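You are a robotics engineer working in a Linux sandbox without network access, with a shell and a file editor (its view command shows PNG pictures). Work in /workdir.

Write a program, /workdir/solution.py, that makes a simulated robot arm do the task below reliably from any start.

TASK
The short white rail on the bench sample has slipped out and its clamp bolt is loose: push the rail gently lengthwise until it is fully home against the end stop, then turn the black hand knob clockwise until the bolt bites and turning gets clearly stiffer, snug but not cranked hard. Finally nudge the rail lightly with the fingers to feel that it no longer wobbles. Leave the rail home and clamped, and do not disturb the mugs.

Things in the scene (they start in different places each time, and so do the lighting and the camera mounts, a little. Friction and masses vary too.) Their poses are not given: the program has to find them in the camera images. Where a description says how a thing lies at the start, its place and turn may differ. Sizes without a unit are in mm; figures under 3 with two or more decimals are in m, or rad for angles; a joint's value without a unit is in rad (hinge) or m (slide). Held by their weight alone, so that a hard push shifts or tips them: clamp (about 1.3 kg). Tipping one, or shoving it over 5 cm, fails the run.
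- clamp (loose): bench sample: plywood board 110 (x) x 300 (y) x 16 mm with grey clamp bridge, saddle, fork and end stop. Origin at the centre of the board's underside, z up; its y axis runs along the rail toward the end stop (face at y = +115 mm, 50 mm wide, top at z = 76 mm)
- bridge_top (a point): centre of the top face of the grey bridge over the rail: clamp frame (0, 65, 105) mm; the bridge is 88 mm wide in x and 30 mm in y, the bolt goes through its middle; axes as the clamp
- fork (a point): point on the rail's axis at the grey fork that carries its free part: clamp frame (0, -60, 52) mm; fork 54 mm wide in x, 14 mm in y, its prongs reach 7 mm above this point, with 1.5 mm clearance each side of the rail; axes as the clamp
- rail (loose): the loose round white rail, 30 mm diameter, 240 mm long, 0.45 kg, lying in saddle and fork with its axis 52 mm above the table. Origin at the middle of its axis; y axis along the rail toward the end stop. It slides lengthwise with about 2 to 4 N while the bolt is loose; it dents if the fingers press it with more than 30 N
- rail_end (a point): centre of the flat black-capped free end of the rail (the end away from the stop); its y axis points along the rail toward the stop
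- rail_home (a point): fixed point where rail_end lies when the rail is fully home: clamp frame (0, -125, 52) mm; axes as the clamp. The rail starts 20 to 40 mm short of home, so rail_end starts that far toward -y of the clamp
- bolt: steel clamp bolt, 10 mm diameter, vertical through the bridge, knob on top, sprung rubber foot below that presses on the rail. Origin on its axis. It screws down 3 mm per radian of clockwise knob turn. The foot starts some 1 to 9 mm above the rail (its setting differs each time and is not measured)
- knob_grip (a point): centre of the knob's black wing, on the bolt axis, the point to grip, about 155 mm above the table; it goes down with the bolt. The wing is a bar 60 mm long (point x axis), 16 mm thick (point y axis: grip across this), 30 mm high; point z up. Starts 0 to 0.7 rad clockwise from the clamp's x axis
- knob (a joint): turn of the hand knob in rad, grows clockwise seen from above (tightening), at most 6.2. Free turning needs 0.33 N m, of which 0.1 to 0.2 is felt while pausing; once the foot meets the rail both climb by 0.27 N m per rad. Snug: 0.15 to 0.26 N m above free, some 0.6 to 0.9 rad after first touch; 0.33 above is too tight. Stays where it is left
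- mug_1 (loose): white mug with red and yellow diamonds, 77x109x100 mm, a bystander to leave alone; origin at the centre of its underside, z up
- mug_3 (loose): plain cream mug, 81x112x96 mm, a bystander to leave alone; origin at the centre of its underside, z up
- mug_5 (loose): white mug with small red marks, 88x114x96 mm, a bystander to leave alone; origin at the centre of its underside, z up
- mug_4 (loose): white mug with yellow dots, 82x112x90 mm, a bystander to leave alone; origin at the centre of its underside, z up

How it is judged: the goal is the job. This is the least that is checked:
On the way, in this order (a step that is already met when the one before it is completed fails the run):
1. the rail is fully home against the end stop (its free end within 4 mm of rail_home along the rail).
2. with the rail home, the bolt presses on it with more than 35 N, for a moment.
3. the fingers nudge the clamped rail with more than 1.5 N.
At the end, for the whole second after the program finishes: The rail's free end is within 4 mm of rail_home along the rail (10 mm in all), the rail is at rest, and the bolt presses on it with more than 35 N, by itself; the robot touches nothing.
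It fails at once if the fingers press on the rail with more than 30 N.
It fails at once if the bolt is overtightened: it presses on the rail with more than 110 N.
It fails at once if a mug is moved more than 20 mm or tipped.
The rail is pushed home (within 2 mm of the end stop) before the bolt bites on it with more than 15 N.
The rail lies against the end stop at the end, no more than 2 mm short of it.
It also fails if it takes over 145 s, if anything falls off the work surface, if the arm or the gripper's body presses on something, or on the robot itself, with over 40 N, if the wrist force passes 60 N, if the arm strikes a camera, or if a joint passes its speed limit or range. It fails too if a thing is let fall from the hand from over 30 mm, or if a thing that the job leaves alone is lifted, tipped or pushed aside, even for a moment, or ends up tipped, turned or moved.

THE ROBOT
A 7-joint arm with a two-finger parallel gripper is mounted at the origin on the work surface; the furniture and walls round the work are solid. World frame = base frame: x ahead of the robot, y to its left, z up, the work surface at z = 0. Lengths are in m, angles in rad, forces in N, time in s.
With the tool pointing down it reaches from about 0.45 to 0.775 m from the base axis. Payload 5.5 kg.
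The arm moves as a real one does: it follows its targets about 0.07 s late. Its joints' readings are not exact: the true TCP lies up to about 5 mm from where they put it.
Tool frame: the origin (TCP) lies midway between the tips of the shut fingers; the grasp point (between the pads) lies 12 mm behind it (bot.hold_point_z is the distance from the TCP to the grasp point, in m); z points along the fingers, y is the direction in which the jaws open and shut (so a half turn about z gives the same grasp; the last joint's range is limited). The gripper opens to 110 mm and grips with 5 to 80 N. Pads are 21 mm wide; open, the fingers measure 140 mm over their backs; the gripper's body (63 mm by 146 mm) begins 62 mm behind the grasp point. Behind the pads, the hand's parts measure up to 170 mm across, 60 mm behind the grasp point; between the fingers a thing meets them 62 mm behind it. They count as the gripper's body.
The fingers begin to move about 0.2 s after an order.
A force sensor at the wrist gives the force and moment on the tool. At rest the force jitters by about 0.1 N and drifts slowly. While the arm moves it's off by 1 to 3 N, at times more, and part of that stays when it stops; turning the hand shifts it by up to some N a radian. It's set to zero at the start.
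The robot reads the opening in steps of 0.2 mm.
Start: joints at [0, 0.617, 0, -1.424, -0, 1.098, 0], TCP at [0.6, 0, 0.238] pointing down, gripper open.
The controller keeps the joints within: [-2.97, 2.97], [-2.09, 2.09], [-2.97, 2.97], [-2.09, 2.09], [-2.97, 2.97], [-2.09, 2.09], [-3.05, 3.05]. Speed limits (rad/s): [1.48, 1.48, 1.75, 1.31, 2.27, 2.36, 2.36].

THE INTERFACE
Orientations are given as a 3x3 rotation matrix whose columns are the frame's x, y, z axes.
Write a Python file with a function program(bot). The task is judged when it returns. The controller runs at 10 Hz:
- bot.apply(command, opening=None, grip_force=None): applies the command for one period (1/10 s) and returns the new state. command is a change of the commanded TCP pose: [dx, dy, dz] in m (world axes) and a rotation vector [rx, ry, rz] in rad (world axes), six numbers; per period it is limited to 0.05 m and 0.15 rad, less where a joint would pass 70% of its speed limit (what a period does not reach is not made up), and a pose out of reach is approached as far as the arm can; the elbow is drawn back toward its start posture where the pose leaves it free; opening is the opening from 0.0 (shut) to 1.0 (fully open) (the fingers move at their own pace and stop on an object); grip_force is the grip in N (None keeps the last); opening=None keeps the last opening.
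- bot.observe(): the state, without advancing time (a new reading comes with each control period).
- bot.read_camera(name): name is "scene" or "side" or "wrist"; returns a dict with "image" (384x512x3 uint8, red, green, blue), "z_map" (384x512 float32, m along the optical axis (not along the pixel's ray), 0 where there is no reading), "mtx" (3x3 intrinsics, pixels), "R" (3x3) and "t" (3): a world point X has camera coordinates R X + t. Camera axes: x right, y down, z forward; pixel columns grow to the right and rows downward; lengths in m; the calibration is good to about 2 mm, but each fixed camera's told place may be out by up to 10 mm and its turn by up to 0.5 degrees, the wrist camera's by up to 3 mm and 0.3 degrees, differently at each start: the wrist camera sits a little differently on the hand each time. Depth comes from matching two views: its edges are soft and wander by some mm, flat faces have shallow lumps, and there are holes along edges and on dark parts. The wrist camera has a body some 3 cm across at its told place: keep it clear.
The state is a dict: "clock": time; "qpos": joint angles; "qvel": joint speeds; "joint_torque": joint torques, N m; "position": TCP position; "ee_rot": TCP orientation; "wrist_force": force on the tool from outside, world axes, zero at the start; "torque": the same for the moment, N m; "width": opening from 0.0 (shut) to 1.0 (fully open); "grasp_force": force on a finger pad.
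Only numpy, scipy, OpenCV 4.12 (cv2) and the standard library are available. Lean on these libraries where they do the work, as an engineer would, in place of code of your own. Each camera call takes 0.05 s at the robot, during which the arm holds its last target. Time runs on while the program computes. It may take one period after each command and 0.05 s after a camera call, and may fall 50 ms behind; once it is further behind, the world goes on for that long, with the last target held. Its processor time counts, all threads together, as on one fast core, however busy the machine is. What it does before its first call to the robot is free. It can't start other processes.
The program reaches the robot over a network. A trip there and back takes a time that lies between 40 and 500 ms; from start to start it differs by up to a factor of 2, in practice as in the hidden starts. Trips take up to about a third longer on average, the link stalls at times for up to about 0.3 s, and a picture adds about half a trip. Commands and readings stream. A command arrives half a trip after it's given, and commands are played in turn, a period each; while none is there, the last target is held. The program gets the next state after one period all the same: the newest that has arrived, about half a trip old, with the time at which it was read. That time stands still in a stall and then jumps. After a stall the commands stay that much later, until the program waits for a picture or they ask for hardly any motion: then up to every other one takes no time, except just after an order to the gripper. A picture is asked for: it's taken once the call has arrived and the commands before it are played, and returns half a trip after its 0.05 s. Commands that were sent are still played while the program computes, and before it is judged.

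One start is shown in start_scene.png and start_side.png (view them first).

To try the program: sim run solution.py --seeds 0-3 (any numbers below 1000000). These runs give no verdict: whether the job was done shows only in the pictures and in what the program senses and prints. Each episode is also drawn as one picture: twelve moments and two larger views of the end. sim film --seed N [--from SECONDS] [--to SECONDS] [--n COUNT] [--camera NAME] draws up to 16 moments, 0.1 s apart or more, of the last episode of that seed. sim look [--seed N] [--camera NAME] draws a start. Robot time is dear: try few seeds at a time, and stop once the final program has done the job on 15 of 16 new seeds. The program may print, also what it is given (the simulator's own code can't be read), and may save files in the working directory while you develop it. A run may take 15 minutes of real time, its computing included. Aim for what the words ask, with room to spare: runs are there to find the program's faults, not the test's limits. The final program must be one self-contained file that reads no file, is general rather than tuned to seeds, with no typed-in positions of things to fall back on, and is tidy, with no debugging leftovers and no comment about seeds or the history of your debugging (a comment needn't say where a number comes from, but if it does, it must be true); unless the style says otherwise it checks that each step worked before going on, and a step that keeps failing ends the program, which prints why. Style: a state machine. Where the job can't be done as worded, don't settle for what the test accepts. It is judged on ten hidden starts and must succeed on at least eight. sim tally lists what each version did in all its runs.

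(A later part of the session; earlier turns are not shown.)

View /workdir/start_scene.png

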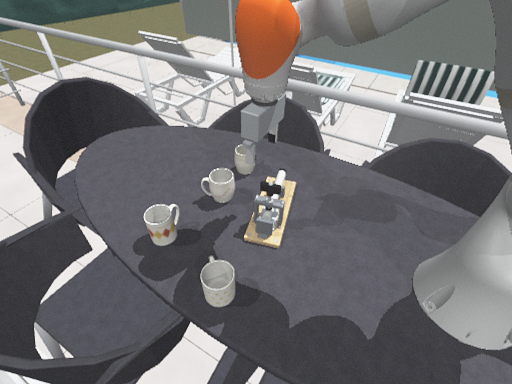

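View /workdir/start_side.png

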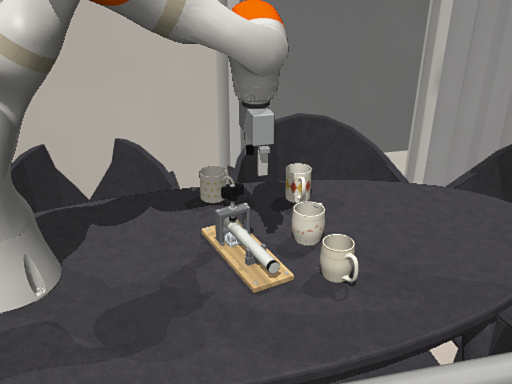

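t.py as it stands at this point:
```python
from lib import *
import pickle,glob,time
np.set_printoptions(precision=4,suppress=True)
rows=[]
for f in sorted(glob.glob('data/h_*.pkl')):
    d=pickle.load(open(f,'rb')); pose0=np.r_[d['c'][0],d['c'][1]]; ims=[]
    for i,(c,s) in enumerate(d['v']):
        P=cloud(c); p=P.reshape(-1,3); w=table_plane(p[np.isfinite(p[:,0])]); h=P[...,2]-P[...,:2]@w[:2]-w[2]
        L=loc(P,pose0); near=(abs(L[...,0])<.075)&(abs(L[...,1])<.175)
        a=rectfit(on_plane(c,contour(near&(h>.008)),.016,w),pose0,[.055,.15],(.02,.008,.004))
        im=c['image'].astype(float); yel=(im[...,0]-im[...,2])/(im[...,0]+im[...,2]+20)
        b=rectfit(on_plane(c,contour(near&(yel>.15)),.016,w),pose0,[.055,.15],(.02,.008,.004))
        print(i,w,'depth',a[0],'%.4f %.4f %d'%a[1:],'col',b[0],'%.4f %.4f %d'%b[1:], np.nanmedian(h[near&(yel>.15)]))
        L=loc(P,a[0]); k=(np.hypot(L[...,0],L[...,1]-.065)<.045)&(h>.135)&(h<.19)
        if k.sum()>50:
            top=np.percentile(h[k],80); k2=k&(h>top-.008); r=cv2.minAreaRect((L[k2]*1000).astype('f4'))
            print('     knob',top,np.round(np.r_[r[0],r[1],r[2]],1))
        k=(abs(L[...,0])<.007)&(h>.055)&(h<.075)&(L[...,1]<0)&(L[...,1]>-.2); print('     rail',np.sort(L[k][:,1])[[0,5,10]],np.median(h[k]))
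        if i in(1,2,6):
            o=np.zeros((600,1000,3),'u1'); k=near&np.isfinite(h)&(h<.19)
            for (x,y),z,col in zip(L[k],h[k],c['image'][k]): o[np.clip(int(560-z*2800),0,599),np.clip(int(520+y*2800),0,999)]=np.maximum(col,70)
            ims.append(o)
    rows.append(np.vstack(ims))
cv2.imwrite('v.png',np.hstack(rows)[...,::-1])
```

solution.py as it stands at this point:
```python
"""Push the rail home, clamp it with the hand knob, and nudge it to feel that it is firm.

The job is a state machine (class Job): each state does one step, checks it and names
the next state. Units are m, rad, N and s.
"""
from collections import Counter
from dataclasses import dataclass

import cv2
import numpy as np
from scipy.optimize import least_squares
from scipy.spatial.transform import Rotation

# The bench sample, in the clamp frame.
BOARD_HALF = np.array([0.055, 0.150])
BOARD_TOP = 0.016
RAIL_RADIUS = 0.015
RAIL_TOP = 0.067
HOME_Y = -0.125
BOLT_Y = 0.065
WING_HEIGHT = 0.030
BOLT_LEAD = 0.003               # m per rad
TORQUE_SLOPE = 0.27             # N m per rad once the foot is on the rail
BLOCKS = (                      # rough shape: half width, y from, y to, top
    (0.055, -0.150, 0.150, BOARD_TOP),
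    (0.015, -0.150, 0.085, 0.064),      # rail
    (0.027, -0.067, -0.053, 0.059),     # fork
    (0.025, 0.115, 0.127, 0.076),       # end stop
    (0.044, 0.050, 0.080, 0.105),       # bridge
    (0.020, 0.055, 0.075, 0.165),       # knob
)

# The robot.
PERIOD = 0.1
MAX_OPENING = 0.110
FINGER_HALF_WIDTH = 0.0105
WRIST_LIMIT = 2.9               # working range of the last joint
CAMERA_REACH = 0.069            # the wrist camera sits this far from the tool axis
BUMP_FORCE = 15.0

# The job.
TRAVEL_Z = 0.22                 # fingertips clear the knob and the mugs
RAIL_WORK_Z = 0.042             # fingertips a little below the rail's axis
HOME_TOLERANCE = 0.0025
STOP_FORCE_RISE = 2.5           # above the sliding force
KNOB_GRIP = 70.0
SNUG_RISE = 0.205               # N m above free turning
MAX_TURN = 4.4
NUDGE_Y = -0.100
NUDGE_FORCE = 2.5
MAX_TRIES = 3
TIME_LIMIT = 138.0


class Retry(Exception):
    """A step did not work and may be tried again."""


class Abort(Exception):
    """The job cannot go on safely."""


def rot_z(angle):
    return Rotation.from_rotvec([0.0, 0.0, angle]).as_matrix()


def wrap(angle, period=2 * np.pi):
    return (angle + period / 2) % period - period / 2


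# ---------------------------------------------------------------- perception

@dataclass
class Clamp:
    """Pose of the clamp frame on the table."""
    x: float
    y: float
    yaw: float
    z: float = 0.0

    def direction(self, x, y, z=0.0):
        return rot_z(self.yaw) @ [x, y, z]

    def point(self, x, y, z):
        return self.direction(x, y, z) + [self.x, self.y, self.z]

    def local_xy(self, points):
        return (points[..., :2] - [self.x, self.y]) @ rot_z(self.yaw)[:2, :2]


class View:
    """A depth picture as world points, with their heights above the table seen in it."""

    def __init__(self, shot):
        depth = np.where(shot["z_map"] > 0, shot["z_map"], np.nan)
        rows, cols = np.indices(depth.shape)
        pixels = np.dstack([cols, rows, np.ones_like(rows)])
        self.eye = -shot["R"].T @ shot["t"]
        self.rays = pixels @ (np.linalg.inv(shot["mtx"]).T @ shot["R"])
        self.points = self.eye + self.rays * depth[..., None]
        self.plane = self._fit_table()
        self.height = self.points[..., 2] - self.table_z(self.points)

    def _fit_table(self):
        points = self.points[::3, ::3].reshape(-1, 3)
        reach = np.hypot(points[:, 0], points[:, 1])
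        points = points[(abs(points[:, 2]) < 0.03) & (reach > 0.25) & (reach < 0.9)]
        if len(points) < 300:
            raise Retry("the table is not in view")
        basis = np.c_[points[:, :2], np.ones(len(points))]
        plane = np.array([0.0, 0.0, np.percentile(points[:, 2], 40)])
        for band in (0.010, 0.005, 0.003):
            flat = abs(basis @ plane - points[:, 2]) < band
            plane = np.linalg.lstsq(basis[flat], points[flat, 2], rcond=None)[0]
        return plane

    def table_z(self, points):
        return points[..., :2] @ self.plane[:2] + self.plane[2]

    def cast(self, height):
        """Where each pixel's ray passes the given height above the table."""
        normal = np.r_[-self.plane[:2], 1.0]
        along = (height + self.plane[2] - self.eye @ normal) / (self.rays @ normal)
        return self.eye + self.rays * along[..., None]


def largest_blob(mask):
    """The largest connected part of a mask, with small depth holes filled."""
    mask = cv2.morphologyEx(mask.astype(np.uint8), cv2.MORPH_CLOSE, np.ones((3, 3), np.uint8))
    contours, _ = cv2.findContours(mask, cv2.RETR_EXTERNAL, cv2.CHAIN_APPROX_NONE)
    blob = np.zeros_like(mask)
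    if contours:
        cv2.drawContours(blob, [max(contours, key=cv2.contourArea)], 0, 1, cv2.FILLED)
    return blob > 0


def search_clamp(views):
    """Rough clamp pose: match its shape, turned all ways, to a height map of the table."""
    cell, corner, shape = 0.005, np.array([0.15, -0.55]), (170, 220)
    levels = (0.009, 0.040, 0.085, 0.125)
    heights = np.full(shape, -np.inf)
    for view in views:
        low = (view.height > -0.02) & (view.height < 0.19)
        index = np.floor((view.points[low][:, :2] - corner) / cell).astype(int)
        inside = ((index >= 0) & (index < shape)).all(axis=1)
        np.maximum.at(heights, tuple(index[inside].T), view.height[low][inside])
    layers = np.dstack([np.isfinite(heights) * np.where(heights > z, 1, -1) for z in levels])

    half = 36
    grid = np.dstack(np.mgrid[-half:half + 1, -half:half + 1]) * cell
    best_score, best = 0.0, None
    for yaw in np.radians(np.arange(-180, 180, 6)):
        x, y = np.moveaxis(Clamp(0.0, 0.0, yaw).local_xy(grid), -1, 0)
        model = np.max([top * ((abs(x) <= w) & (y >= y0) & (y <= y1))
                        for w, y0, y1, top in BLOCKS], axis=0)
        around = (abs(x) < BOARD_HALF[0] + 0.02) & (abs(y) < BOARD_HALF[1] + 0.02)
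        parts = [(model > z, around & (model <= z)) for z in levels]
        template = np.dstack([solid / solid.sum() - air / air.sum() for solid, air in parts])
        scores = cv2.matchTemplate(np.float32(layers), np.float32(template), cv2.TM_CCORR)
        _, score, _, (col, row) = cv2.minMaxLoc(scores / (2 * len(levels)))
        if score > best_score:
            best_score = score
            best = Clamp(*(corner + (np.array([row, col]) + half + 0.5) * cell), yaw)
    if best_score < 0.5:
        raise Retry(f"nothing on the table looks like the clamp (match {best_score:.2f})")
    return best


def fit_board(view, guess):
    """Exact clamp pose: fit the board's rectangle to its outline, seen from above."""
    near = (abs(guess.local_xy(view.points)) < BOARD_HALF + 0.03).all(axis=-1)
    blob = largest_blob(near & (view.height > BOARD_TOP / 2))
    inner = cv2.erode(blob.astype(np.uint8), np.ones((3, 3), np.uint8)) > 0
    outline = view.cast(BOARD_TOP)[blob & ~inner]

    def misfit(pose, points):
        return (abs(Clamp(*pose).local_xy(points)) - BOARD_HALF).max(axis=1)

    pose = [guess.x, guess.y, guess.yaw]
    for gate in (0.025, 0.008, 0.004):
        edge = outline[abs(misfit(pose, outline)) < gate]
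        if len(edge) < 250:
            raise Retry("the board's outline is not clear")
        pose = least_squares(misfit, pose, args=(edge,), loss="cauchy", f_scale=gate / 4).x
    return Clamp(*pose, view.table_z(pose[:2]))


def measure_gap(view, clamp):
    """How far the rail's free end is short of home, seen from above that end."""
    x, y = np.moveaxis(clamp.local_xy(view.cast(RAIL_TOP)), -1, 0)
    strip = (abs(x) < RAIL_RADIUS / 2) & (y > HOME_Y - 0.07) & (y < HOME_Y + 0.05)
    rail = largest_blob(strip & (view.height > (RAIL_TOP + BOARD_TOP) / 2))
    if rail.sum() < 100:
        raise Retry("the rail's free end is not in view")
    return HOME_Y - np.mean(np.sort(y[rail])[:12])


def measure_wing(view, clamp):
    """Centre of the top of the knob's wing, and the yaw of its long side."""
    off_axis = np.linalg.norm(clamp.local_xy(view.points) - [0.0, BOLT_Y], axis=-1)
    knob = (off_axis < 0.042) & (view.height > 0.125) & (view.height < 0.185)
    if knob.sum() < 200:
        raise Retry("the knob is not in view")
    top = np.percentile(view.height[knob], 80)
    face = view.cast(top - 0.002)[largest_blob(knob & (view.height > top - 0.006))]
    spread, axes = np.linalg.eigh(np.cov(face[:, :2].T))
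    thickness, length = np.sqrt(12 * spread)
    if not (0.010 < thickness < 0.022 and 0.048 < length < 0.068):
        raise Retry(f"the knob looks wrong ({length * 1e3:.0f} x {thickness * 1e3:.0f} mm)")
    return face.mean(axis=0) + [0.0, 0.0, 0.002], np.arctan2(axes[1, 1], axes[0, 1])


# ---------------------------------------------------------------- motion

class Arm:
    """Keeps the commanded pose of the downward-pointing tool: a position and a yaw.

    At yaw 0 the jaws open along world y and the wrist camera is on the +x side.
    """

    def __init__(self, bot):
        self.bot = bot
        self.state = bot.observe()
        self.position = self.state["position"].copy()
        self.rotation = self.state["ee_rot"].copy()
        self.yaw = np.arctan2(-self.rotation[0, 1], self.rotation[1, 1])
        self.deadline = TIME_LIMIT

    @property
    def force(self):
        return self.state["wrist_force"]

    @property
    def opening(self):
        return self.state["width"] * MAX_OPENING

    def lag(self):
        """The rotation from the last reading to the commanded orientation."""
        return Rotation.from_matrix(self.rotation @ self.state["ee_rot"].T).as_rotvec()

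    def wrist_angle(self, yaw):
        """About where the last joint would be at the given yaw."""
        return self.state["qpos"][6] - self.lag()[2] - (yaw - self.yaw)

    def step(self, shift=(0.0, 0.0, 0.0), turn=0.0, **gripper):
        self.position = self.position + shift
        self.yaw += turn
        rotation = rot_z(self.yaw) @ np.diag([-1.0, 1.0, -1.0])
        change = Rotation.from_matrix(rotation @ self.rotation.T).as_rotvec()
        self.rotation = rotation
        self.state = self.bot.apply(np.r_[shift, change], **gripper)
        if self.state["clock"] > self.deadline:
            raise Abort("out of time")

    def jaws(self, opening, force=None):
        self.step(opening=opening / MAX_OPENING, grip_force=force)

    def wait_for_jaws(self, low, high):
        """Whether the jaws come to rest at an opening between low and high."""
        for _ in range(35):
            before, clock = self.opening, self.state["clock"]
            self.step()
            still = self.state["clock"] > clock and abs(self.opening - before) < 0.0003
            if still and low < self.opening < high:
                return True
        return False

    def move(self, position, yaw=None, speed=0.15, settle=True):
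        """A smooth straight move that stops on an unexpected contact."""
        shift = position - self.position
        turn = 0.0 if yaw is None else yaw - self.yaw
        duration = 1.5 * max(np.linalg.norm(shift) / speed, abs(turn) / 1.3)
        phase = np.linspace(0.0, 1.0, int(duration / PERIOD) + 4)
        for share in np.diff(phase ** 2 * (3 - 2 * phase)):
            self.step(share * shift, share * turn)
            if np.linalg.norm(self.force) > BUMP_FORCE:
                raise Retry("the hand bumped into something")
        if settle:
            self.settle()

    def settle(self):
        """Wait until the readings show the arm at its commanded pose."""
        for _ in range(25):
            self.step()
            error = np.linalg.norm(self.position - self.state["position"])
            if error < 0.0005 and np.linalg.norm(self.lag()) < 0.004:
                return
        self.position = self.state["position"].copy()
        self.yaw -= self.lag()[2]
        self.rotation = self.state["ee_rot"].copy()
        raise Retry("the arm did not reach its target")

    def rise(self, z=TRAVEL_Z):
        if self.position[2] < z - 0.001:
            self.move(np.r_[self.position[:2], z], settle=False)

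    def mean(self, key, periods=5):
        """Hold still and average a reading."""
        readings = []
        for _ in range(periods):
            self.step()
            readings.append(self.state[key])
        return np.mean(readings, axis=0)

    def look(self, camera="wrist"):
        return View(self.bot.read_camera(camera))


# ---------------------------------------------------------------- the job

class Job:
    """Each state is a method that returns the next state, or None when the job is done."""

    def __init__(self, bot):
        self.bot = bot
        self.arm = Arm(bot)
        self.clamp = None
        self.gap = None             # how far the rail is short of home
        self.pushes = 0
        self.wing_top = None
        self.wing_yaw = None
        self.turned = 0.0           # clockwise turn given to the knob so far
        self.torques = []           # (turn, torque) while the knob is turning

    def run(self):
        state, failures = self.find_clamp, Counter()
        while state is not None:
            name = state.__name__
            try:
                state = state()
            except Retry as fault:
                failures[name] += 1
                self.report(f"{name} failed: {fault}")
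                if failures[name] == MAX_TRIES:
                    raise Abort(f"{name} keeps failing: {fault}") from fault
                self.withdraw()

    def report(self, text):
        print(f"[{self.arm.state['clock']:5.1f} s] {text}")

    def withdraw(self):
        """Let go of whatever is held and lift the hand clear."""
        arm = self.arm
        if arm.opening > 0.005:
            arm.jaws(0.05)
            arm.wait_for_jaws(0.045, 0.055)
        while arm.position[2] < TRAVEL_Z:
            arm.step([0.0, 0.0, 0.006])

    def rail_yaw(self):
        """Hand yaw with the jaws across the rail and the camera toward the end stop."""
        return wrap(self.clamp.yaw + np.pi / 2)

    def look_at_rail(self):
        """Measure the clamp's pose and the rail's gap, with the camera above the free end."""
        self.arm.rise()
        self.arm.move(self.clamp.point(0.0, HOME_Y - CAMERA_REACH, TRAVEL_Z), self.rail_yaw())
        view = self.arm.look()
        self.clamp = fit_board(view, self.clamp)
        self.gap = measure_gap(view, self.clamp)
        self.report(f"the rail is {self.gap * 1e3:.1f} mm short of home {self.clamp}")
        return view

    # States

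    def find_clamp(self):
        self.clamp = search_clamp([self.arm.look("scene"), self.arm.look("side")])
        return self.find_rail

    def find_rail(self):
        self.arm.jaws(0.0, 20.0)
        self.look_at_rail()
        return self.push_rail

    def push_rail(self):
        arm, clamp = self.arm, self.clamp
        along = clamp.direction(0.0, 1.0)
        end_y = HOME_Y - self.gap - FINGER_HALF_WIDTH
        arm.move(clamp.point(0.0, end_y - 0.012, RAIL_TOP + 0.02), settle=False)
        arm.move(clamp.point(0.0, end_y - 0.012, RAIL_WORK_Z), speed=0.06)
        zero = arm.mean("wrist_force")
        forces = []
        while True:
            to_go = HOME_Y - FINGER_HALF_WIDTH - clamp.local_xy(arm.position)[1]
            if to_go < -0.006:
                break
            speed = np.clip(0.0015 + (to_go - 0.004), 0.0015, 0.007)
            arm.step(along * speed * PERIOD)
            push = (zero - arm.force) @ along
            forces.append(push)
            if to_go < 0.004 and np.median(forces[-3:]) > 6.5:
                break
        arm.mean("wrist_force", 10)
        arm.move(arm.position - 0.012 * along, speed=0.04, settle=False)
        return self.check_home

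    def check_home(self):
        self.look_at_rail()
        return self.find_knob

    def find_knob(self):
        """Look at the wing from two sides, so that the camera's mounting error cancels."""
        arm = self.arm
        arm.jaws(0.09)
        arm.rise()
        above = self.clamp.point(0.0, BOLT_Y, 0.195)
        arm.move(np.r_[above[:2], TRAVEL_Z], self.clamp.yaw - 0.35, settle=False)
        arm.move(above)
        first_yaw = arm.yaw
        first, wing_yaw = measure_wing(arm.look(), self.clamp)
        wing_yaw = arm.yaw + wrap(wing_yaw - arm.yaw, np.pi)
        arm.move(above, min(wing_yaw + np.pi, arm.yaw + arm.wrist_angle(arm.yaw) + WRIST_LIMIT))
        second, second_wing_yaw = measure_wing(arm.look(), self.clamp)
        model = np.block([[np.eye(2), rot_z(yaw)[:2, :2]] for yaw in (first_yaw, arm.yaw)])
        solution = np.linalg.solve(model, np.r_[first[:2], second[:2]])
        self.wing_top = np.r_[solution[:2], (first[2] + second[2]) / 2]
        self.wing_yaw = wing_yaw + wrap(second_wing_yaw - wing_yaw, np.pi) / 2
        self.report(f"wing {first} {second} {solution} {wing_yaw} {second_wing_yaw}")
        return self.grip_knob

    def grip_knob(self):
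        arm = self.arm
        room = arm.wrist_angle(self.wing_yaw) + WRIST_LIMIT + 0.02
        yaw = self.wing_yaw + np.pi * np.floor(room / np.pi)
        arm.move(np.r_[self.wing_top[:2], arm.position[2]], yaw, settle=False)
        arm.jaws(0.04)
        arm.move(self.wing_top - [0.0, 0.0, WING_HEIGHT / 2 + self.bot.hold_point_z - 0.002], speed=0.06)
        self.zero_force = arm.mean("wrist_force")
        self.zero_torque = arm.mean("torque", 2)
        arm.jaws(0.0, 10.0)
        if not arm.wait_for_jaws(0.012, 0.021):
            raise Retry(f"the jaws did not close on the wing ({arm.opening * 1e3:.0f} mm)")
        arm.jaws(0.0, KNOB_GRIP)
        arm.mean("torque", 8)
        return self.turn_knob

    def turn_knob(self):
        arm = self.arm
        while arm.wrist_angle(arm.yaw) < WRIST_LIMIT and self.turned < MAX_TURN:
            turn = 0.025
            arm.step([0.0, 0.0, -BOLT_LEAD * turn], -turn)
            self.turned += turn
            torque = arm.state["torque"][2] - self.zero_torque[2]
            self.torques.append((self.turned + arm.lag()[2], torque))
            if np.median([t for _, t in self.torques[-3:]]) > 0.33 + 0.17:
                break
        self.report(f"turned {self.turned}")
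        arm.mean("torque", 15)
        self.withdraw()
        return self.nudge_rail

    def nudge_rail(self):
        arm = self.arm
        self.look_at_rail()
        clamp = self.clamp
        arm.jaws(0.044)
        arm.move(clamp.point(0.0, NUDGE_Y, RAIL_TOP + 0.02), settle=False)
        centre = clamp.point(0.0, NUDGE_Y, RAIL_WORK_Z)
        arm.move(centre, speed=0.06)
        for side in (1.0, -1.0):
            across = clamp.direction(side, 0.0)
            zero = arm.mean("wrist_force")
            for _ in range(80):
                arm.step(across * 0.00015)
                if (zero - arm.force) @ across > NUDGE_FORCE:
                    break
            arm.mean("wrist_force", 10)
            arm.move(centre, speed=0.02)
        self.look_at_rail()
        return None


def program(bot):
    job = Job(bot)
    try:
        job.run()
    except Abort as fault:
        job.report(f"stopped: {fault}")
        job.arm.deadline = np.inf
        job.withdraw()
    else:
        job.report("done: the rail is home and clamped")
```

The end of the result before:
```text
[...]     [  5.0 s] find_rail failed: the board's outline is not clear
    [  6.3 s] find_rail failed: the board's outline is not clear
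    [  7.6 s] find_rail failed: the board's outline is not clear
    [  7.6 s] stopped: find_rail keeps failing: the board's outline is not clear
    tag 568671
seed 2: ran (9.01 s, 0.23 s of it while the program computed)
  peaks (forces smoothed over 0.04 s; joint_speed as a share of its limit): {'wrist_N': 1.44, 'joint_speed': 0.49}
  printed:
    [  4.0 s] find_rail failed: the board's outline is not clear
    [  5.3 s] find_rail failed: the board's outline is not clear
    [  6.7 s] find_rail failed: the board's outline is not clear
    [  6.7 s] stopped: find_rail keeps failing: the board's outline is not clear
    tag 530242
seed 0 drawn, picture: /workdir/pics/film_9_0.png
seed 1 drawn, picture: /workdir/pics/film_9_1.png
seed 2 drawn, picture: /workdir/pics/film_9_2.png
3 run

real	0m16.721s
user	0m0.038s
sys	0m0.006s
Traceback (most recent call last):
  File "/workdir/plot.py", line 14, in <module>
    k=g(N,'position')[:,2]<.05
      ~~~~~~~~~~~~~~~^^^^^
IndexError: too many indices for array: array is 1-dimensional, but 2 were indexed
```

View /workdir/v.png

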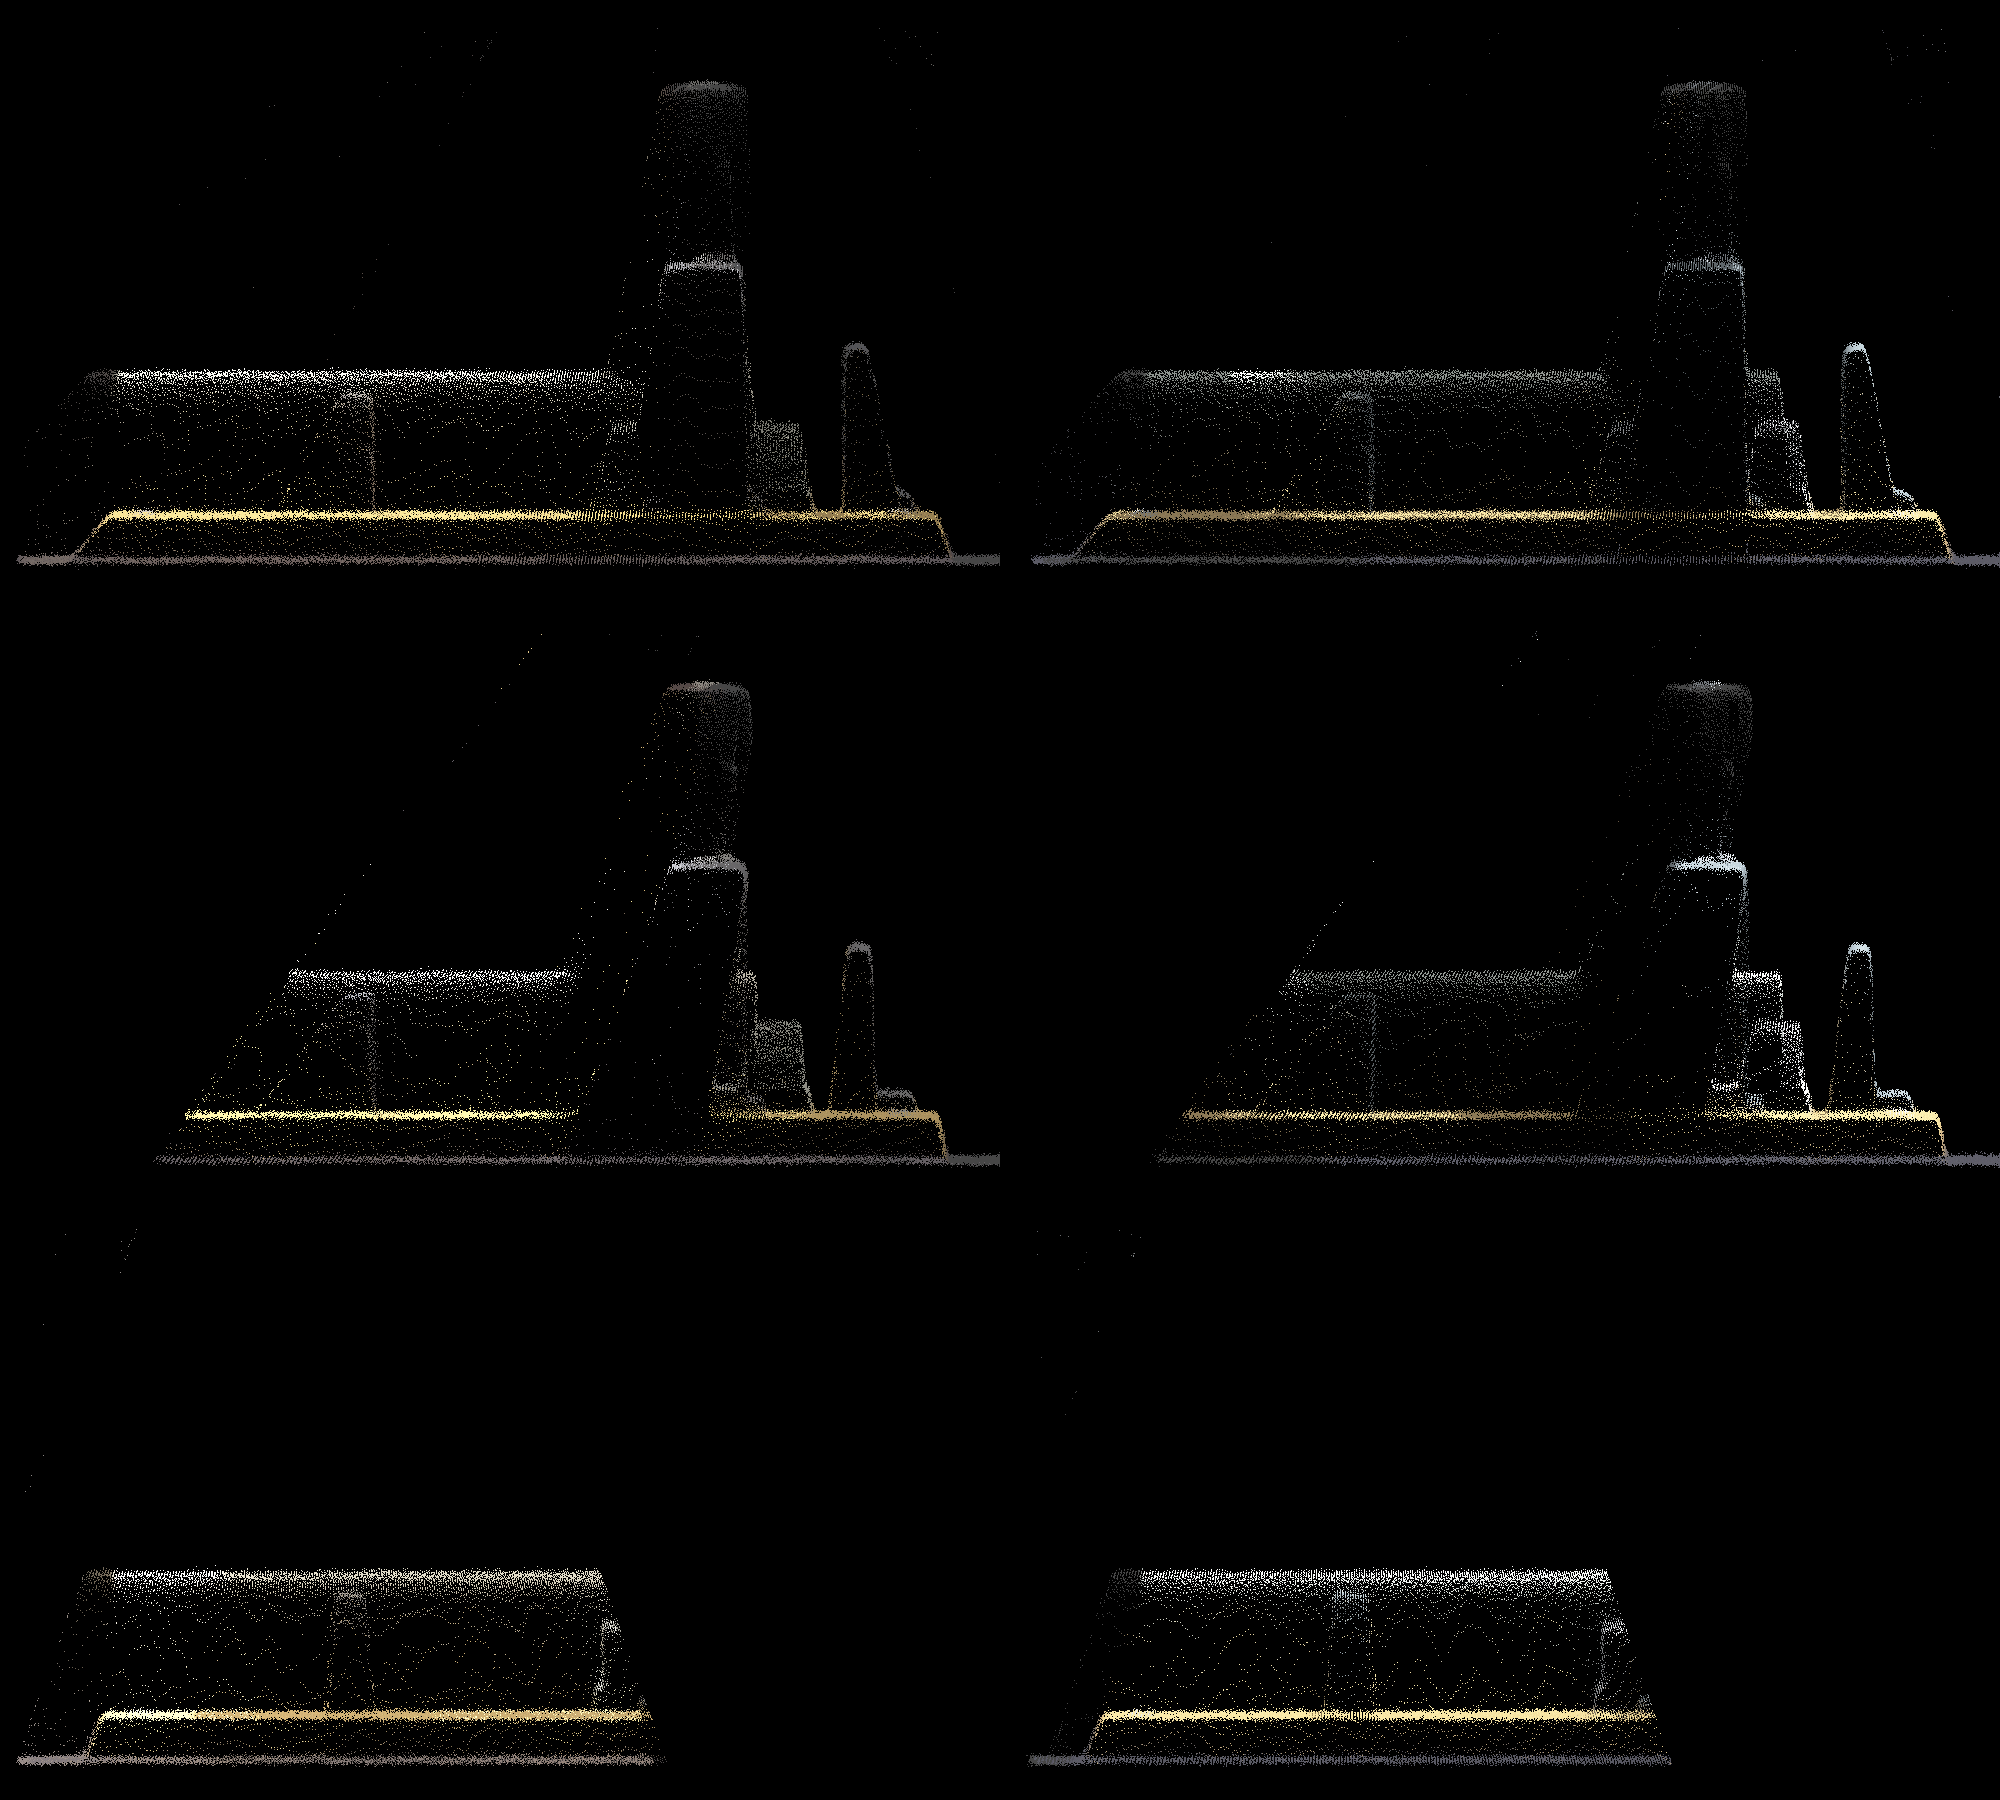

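```bash
cd /workdir; python - <<'E'
s=open('solution.py').read()
s=s.replace("blob = largest_blob(near & (view.height > BOARD_TOP / 2))","blob = largest_blob(near & (view.height > BOARD_TOP / 2) & (view.height < CLAMP_TOP))")
s=s.replace("BOLT_Y = 0.065\n","BOLT_Y = 0.065\nCLAMP_TOP = 0.185               # nothing of the sample is higher\n")
s=s.replace("(view.height < 0.185)","(view.height < CLAMP_TOP)").replace("(view.height < 0.19)","(view.height < CLAMP_TOP)")
s=s.replace("rail = largest_blob(strip & (view.height > (RAIL_TOP + BOARD_TOP) / 2))","raised = (view.height > (RAIL_TOP + BOARD_TOP) / 2) & (view.height < RAIL_TOP + 0.01)\n    rail = largest_blob(strip & raised)")
s=s.replace("HOME_Y - CAMERA_REACH, TRAVEL_Z","LOOK_Y, TRAVEL_Z").replace("CAMERA_REACH = 0.069            # the wrist camera sits this far from the tool axis\n","")
s=s.replace("RAIL_WORK_Z =","LOOK_Y = -0.175                 # puts the wrist camera above the rail's free part\nRAIL_WORK_Z =")
open('solution.py','w').write(s)
E
cat > t.py <<'E'
from solution import *
import pickle,glob
for f in sorted(glob.glob('data/r_*.pkl')):
    log,sh=pickle.load(open(f,'rb')); g=search_clamp([View(sh[0][2]),View(sh[1][2])])
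    for n,i,c in sh[2:]:
        v=View(c); cl=fit_board(v,g); print(cl,measure_gap(v,cl))
for f in sorted(glob.glob('data/h_*.pkl')):
    d=pickle.load(open(f,'rb')); g=Clamp(*d['c'][0],d['c'][1])
    for c,s in d['v'][1:6]: print(measure_wing(View(c),g))
E
python t.py
```

```text
Clamp(x=np.float64(0.6050192286293155), y=np.float64(-0.026189578248816677), yaw=np.float64(-0.39476621141896023), z=np.float64(-0.0016650796075030035)) 0.021897134676350044
Clamp(x=np.float64(0.6054799389365713), y=np.float64(-0.026805862234333427), yaw=np.float64(-0.39744772717939103), z=np.float64(-0.0016642694260010729)) 0.021317402185596468
Clamp(x=np.float64(0.6051365740908352), y=np.float64(-0.026491021912508503), yaw=np.float64(-0.3942352856190079), z=np.float64(-0.0016448206062885688)) 0.02148040538703136
Clamp(x=np.float64(0.5692222698252427), y=np.float64(0.053805376548914666), yaw=np.float64(-0.33017087001809714), z=np.float64(-0.0014259885141296726)) 0.024960731996662794
Clamp(x=np.float64(0.5692522851232313), y=np.float64(0.05378484744338443), yaw=np.float64(-0.32765477666870474), z=np.float64(-0.0013617272565180209)) 0.02564571432841381
Clamp(x=np.float64(0.5690048930773911), y=np.float64(0.053699629632478485), yaw=np.float64(-0.32276309389659946), z=np.float64(-0.0013757098678112737)) 0.024923438417077892
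Clamp(x=np.float64(0.44927187235137744), y=np.float64(0.07270036496758675), yaw=np.float64(0.3519508285787225), z=np.float64(-0.001857377659773468)) 0.03095378626580833
Clamp(x=np.float64(0.4488891646946597), y=np.float64(0.07235024397730248), yaw=np.float64(0.35586144008693843), z=np.float64(-0.0018441990328037995)) 0.03140372590374155
Clamp(x=np.float64(0.4493058029371161), y=np.float64(0.0723107849932464), yaw=np.float64(0.35299689407184526), z=np.float64(-0.001823112919872813)) 0.031257182665998806
(array([0.43062333, 0.13489552, 0.16746772]), np.float64(3.125856905376798))
(array([0.42631421, 0.13294431, 0.16730397]), np.float64(3.1082635140741623))
(array([0.42586179, 0.13116165, 0.16744812]), np.float64(3.109896259925477))
(array([0.43283422, 0.1314556 , 0.16758006]), np.float64(3.115804616033064))
(array([0.4299982 , 0.12986663, 0.16753662]), np.float64(3.1072386663385645))
(array([0.63038321, 0.03179929, 0.16787096]), np.float64(2.37328834932908))
(array([0.63081985, 0.03433643, 0.16754895]), np.float64(2.362202700445361))
Traceback (most recent call last):
  File "/workdir/t.py", line 9, in <module>
    for c,s in d['v'][1:6]: print(measure_wing(View(c),g))
                                  ~~~~~~~~~~~~^^^^^^^^^^^
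  File "/workdir/solution.py", line 211, in measure_wing
    raise Retry(f"the knob looks wrong ({length * 1e3:.0f} x {thickness * 1e3:.0f} mm)")
solution.Retry: the knob looks wrong (45 x 13 mm)
```

```bash
cd /workdir; cat > t.py <<'E'
from solution import *
import pickle,glob
rows=[]
for f in sorted(glob.glob('data/h_*.pkl')):
    d=pickle.load(open(f,'rb')); g=Clamp(*d['c'][0],d['c'][1]); r=[];r2=[]
    for c,s in d['v'][1:6]:
        v=View(c); im=cv2.applyColorMap(np.clip((np.nan_to_num(v.height)-.13)/.045*255,0,255).astype('u1'),cv2.COLORMAP_TURBO); im[np.isnan(v.height)]=255
        r.append(cv2.resize(im[155:275,240:360],None,fx=3,fy=3,interpolation=0)); r2.append(cv2.resize(c['image'][155:275,240:360,::-1],None,fx=3,fy=3,interpolation=0))
    rows+=[np.hstack(r),np.hstack(r2)]
cv2.imwrite('v.png',np.vstack(rows))
E
python t.py
```

View /workdir/v.png

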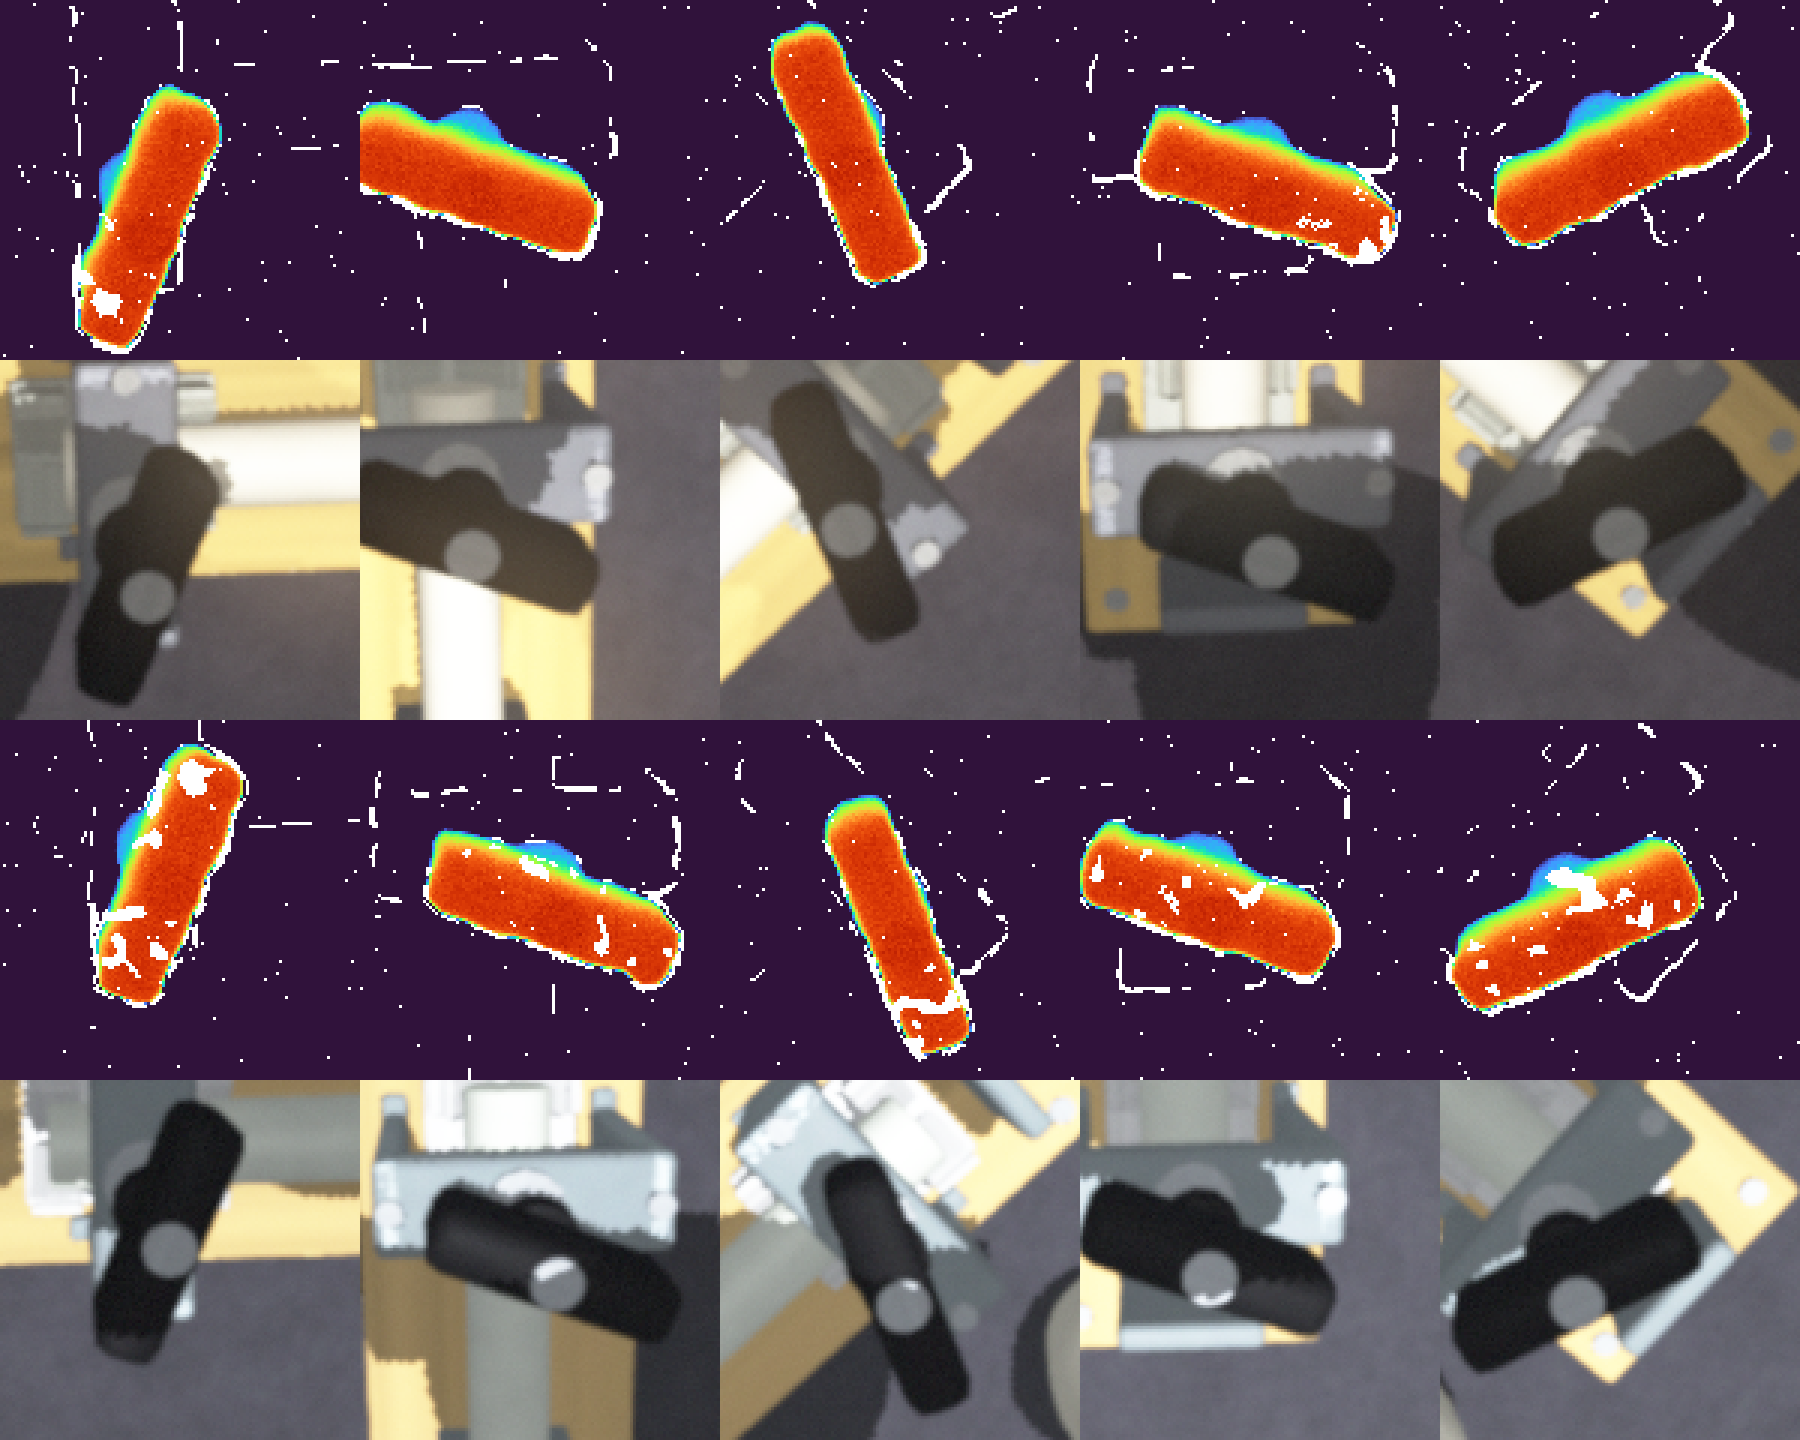

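```bash
cd /workdir; python - <<'E'
s=open('solution.py').read()
a=s.index("def measure_wing"); b=s.index("# ---------------------------------------------------------------- motion")
s=s[:a]+'''def find_hub(view, guess):
    """Centre of the steel disc on top of the knob: a circle that is brighter inside."""
    cell, half = 0.00025, 72
    offsets = np.dstack(np.mgrid[-half:half + 1, -half:half + 1]) * cell
    patch = view.sample(guess + np.dstack([offsets, np.zeros(offsets.shape[:2])]))
    slope = np.dstack(np.gradient(cv2.GaussianBlur(np.log(patch + 10), (0, 0), 1.5)))
    slope /= np.linalg.norm(slope, axis=-1, keepdims=True) + 0.02
    kernel = offsets[half - 30:half + 31, half - 30:half + 31]
    radius = np.linalg.norm(kernel, axis=-1, keepdims=True) + 1e-9
    ring = np.exp(-((radius - HUB_RADIUS) / 0.0005) ** 2)
    inward = -kernel / radius * ring / ring.sum()
    scores = cv2.matchTemplate(np.float32(slope), np.float32(inward), cv2.TM_CCORR)
    _, score, _, (col, row) = cv2.minMaxLoc(scores)
    print(score)
    if score < 0.35:
        raise Retry("the knob's hub is not clear")
    return guess + np.r_[offsets[row + 30, col + 30], 0.0]


def measure_wing(view, clamp):
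    """Centre of the top of the knob's wing, and the yaw of its long side."""
    off_axis = np.linalg.norm(clamp.local_xy(view.points) - [0.0, BOLT_Y], axis=-1)
    knob = (off_axis < 0.040) & (view.height > 0.125) & (view.height < CLAMP_TOP)
    if knob.sum() < 200:
        raise Retry("the knob is not in view")
    top = np.percentile(view.height[knob], 80)
    face = view.points[knob & (abs(view.height - top) < 0.004)]
    guess = np.r_[clamp.point(0.0, BOLT_Y, 0.0)[:2], np.percentile(view.points[knob][:, 2], 95)]
    centre = find_hub(view, guess)
    _, spread, axes = np.linalg.svd(face[:, :2] - centre[:2], full_matrices=False)
    if spread[0] < 2 * spread[1]:
        raise Retry("the wing's direction is not clear")
    return centre, np.arctan2(axes[0, 1], axes[0, 0])


'''+s[b:]
s=s.replace("WING_HEIGHT = 0.030\n","WING_HEIGHT = 0.030\nHUB_RADIUS = 0.0063\n")
s=s.replace('''        depth = np.where(shot''','''        self.shot = shot
        depth = np.where(shot''')
s=s.replace('''    def cast(self''','''    def sample(self, points):
        """The picture's brightness at a grid of world points."""
        shot = self.shot
        pixels = (points @ shot["R"].T + shot["t"]) @ shot["mtx"].T
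        grey = np.float32(cv2.cvtColor(shot["image"], cv2.COLOR_RGB2GRAY))
        return cv2.remap(grey, np.float32(pixels[..., :2] / pixels[..., 2:]), None, cv2.INTER_LINEAR)

    def cast(self''')
open('solution.py','w').write(s)
E
cat > t.py <<'E'
import solution
from solution import *
import pickle,glob
np.set_printoptions(precision=4,suppress=True)
for r in (.0058,.0065,.0061):
  solution.HUB_RADIUS=r
  for f in sorted(glob.glob('data/h_*.pkl')):
    d=pickle.load(open(f,'rb')); g=fit_board(View(d['v'][0][0]),Clamp(*d['c'][0],d['c'][1])); A=[];b=[]
    for c,s in d['v'][1:6]:
        p,y=measure_wing(View(c),g); A.append(np.c_[np.eye(2),s['ee_rot'][:2,:2]]); b+=list(p[:2])
        if r==.0061: print(p,y%np.pi)
    A=np.vstack(A); x=np.linalg.lstsq(A,b)[0]; print(r,x,(A@x-b)*1e3)
E
python t.py
```

```text
0.7827953100204468
0.5277421474456787
0.7388546466827393
0.7837847471237183
0.6393476724624634
0.0058 [ 0.429   0.1324 -0.0006  0.0021] [ 0.5076  0.1962 -0.0508 -0.5308 -0.2932 -0.0835 -0.0152 -0.1122 -0.1485
  0.5304]
0.7704321146011353
0.7594953775405884
0.8089243173599243
0.7684681415557861
0.5928362011909485
0.0058 [ 0.6304  0.0332 -0.0003 -0.0004] [ 0.2273 -0.1915 -0.3944 -0.0807 -0.3907 -0.0038 -0.1335 -0.8132  0.6913
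  1.0891]
0.7897471189498901
0.44634538888931274
0.6485357284545898
0.7923215627670288
0.589187741279602
0.0065 [ 0.429   0.1324 -0.0006  0.002 ] [ 0.5076 -0.0247 -0.0316 -0.2327 -0.2802 -0.2712 -0.0344  0.186  -0.1614
  0.3427]
0.7545636892318726
0.7465733885765076
0.8203316330909729
0.836520791053772
0.5290893316268921
0.0065 [ 0.6305  0.0332 -0.0003 -0.0004] [ 0.3101 -0.4076 -0.5312 -0.2978 -0.2707  0.2951  0.2003 -0.2489  0.2914
  0.6592]
0.8045770525932312
[0.4284 0.1346 0.1683] 3.129044905440139
0.5096497535705566
[0.4269 0.1328 0.1681] 3.112624623065111
0.73838210105896
[0.4279 0.1311 0.1682] 3.112192153739007
0.8062080144882202
[0.4312 0.1326 0.1684] 3.109069980749224
0.6345962285995483
[0.4307 0.1303 0.1683] 3.112639589225341
0.0061 [ 0.429   0.1325 -0.0006  0.0021] [ 0.5449  0.0712 -0.0704 -0.3946 -0.3305 -0.2252  0.0108 -0.0441 -0.1549
  0.5927]
0.7834648489952087
[0.6303 0.0331 0.1686] 2.3568158837535695
0.7743327021598816
[0.6315 0.0334 0.1683] 2.367096606561635
0.841346800327301
[0.631  0.0336 0.1684] 2.370079279916896
0.8176645040512085
[0.63   0.0336 0.1689] 2.3606964265789934
0.5733171105384827
[0.6295 0.0326 0.1689] 2.363556114905479
0.0061 [ 0.6305  0.0332 -0.0003 -0.0004] [ 0.315  -0.3896 -0.5472 -0.0418 -0.2846  0.0376 -0.0329 -0.5018  0.5496
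  0.8957]
```

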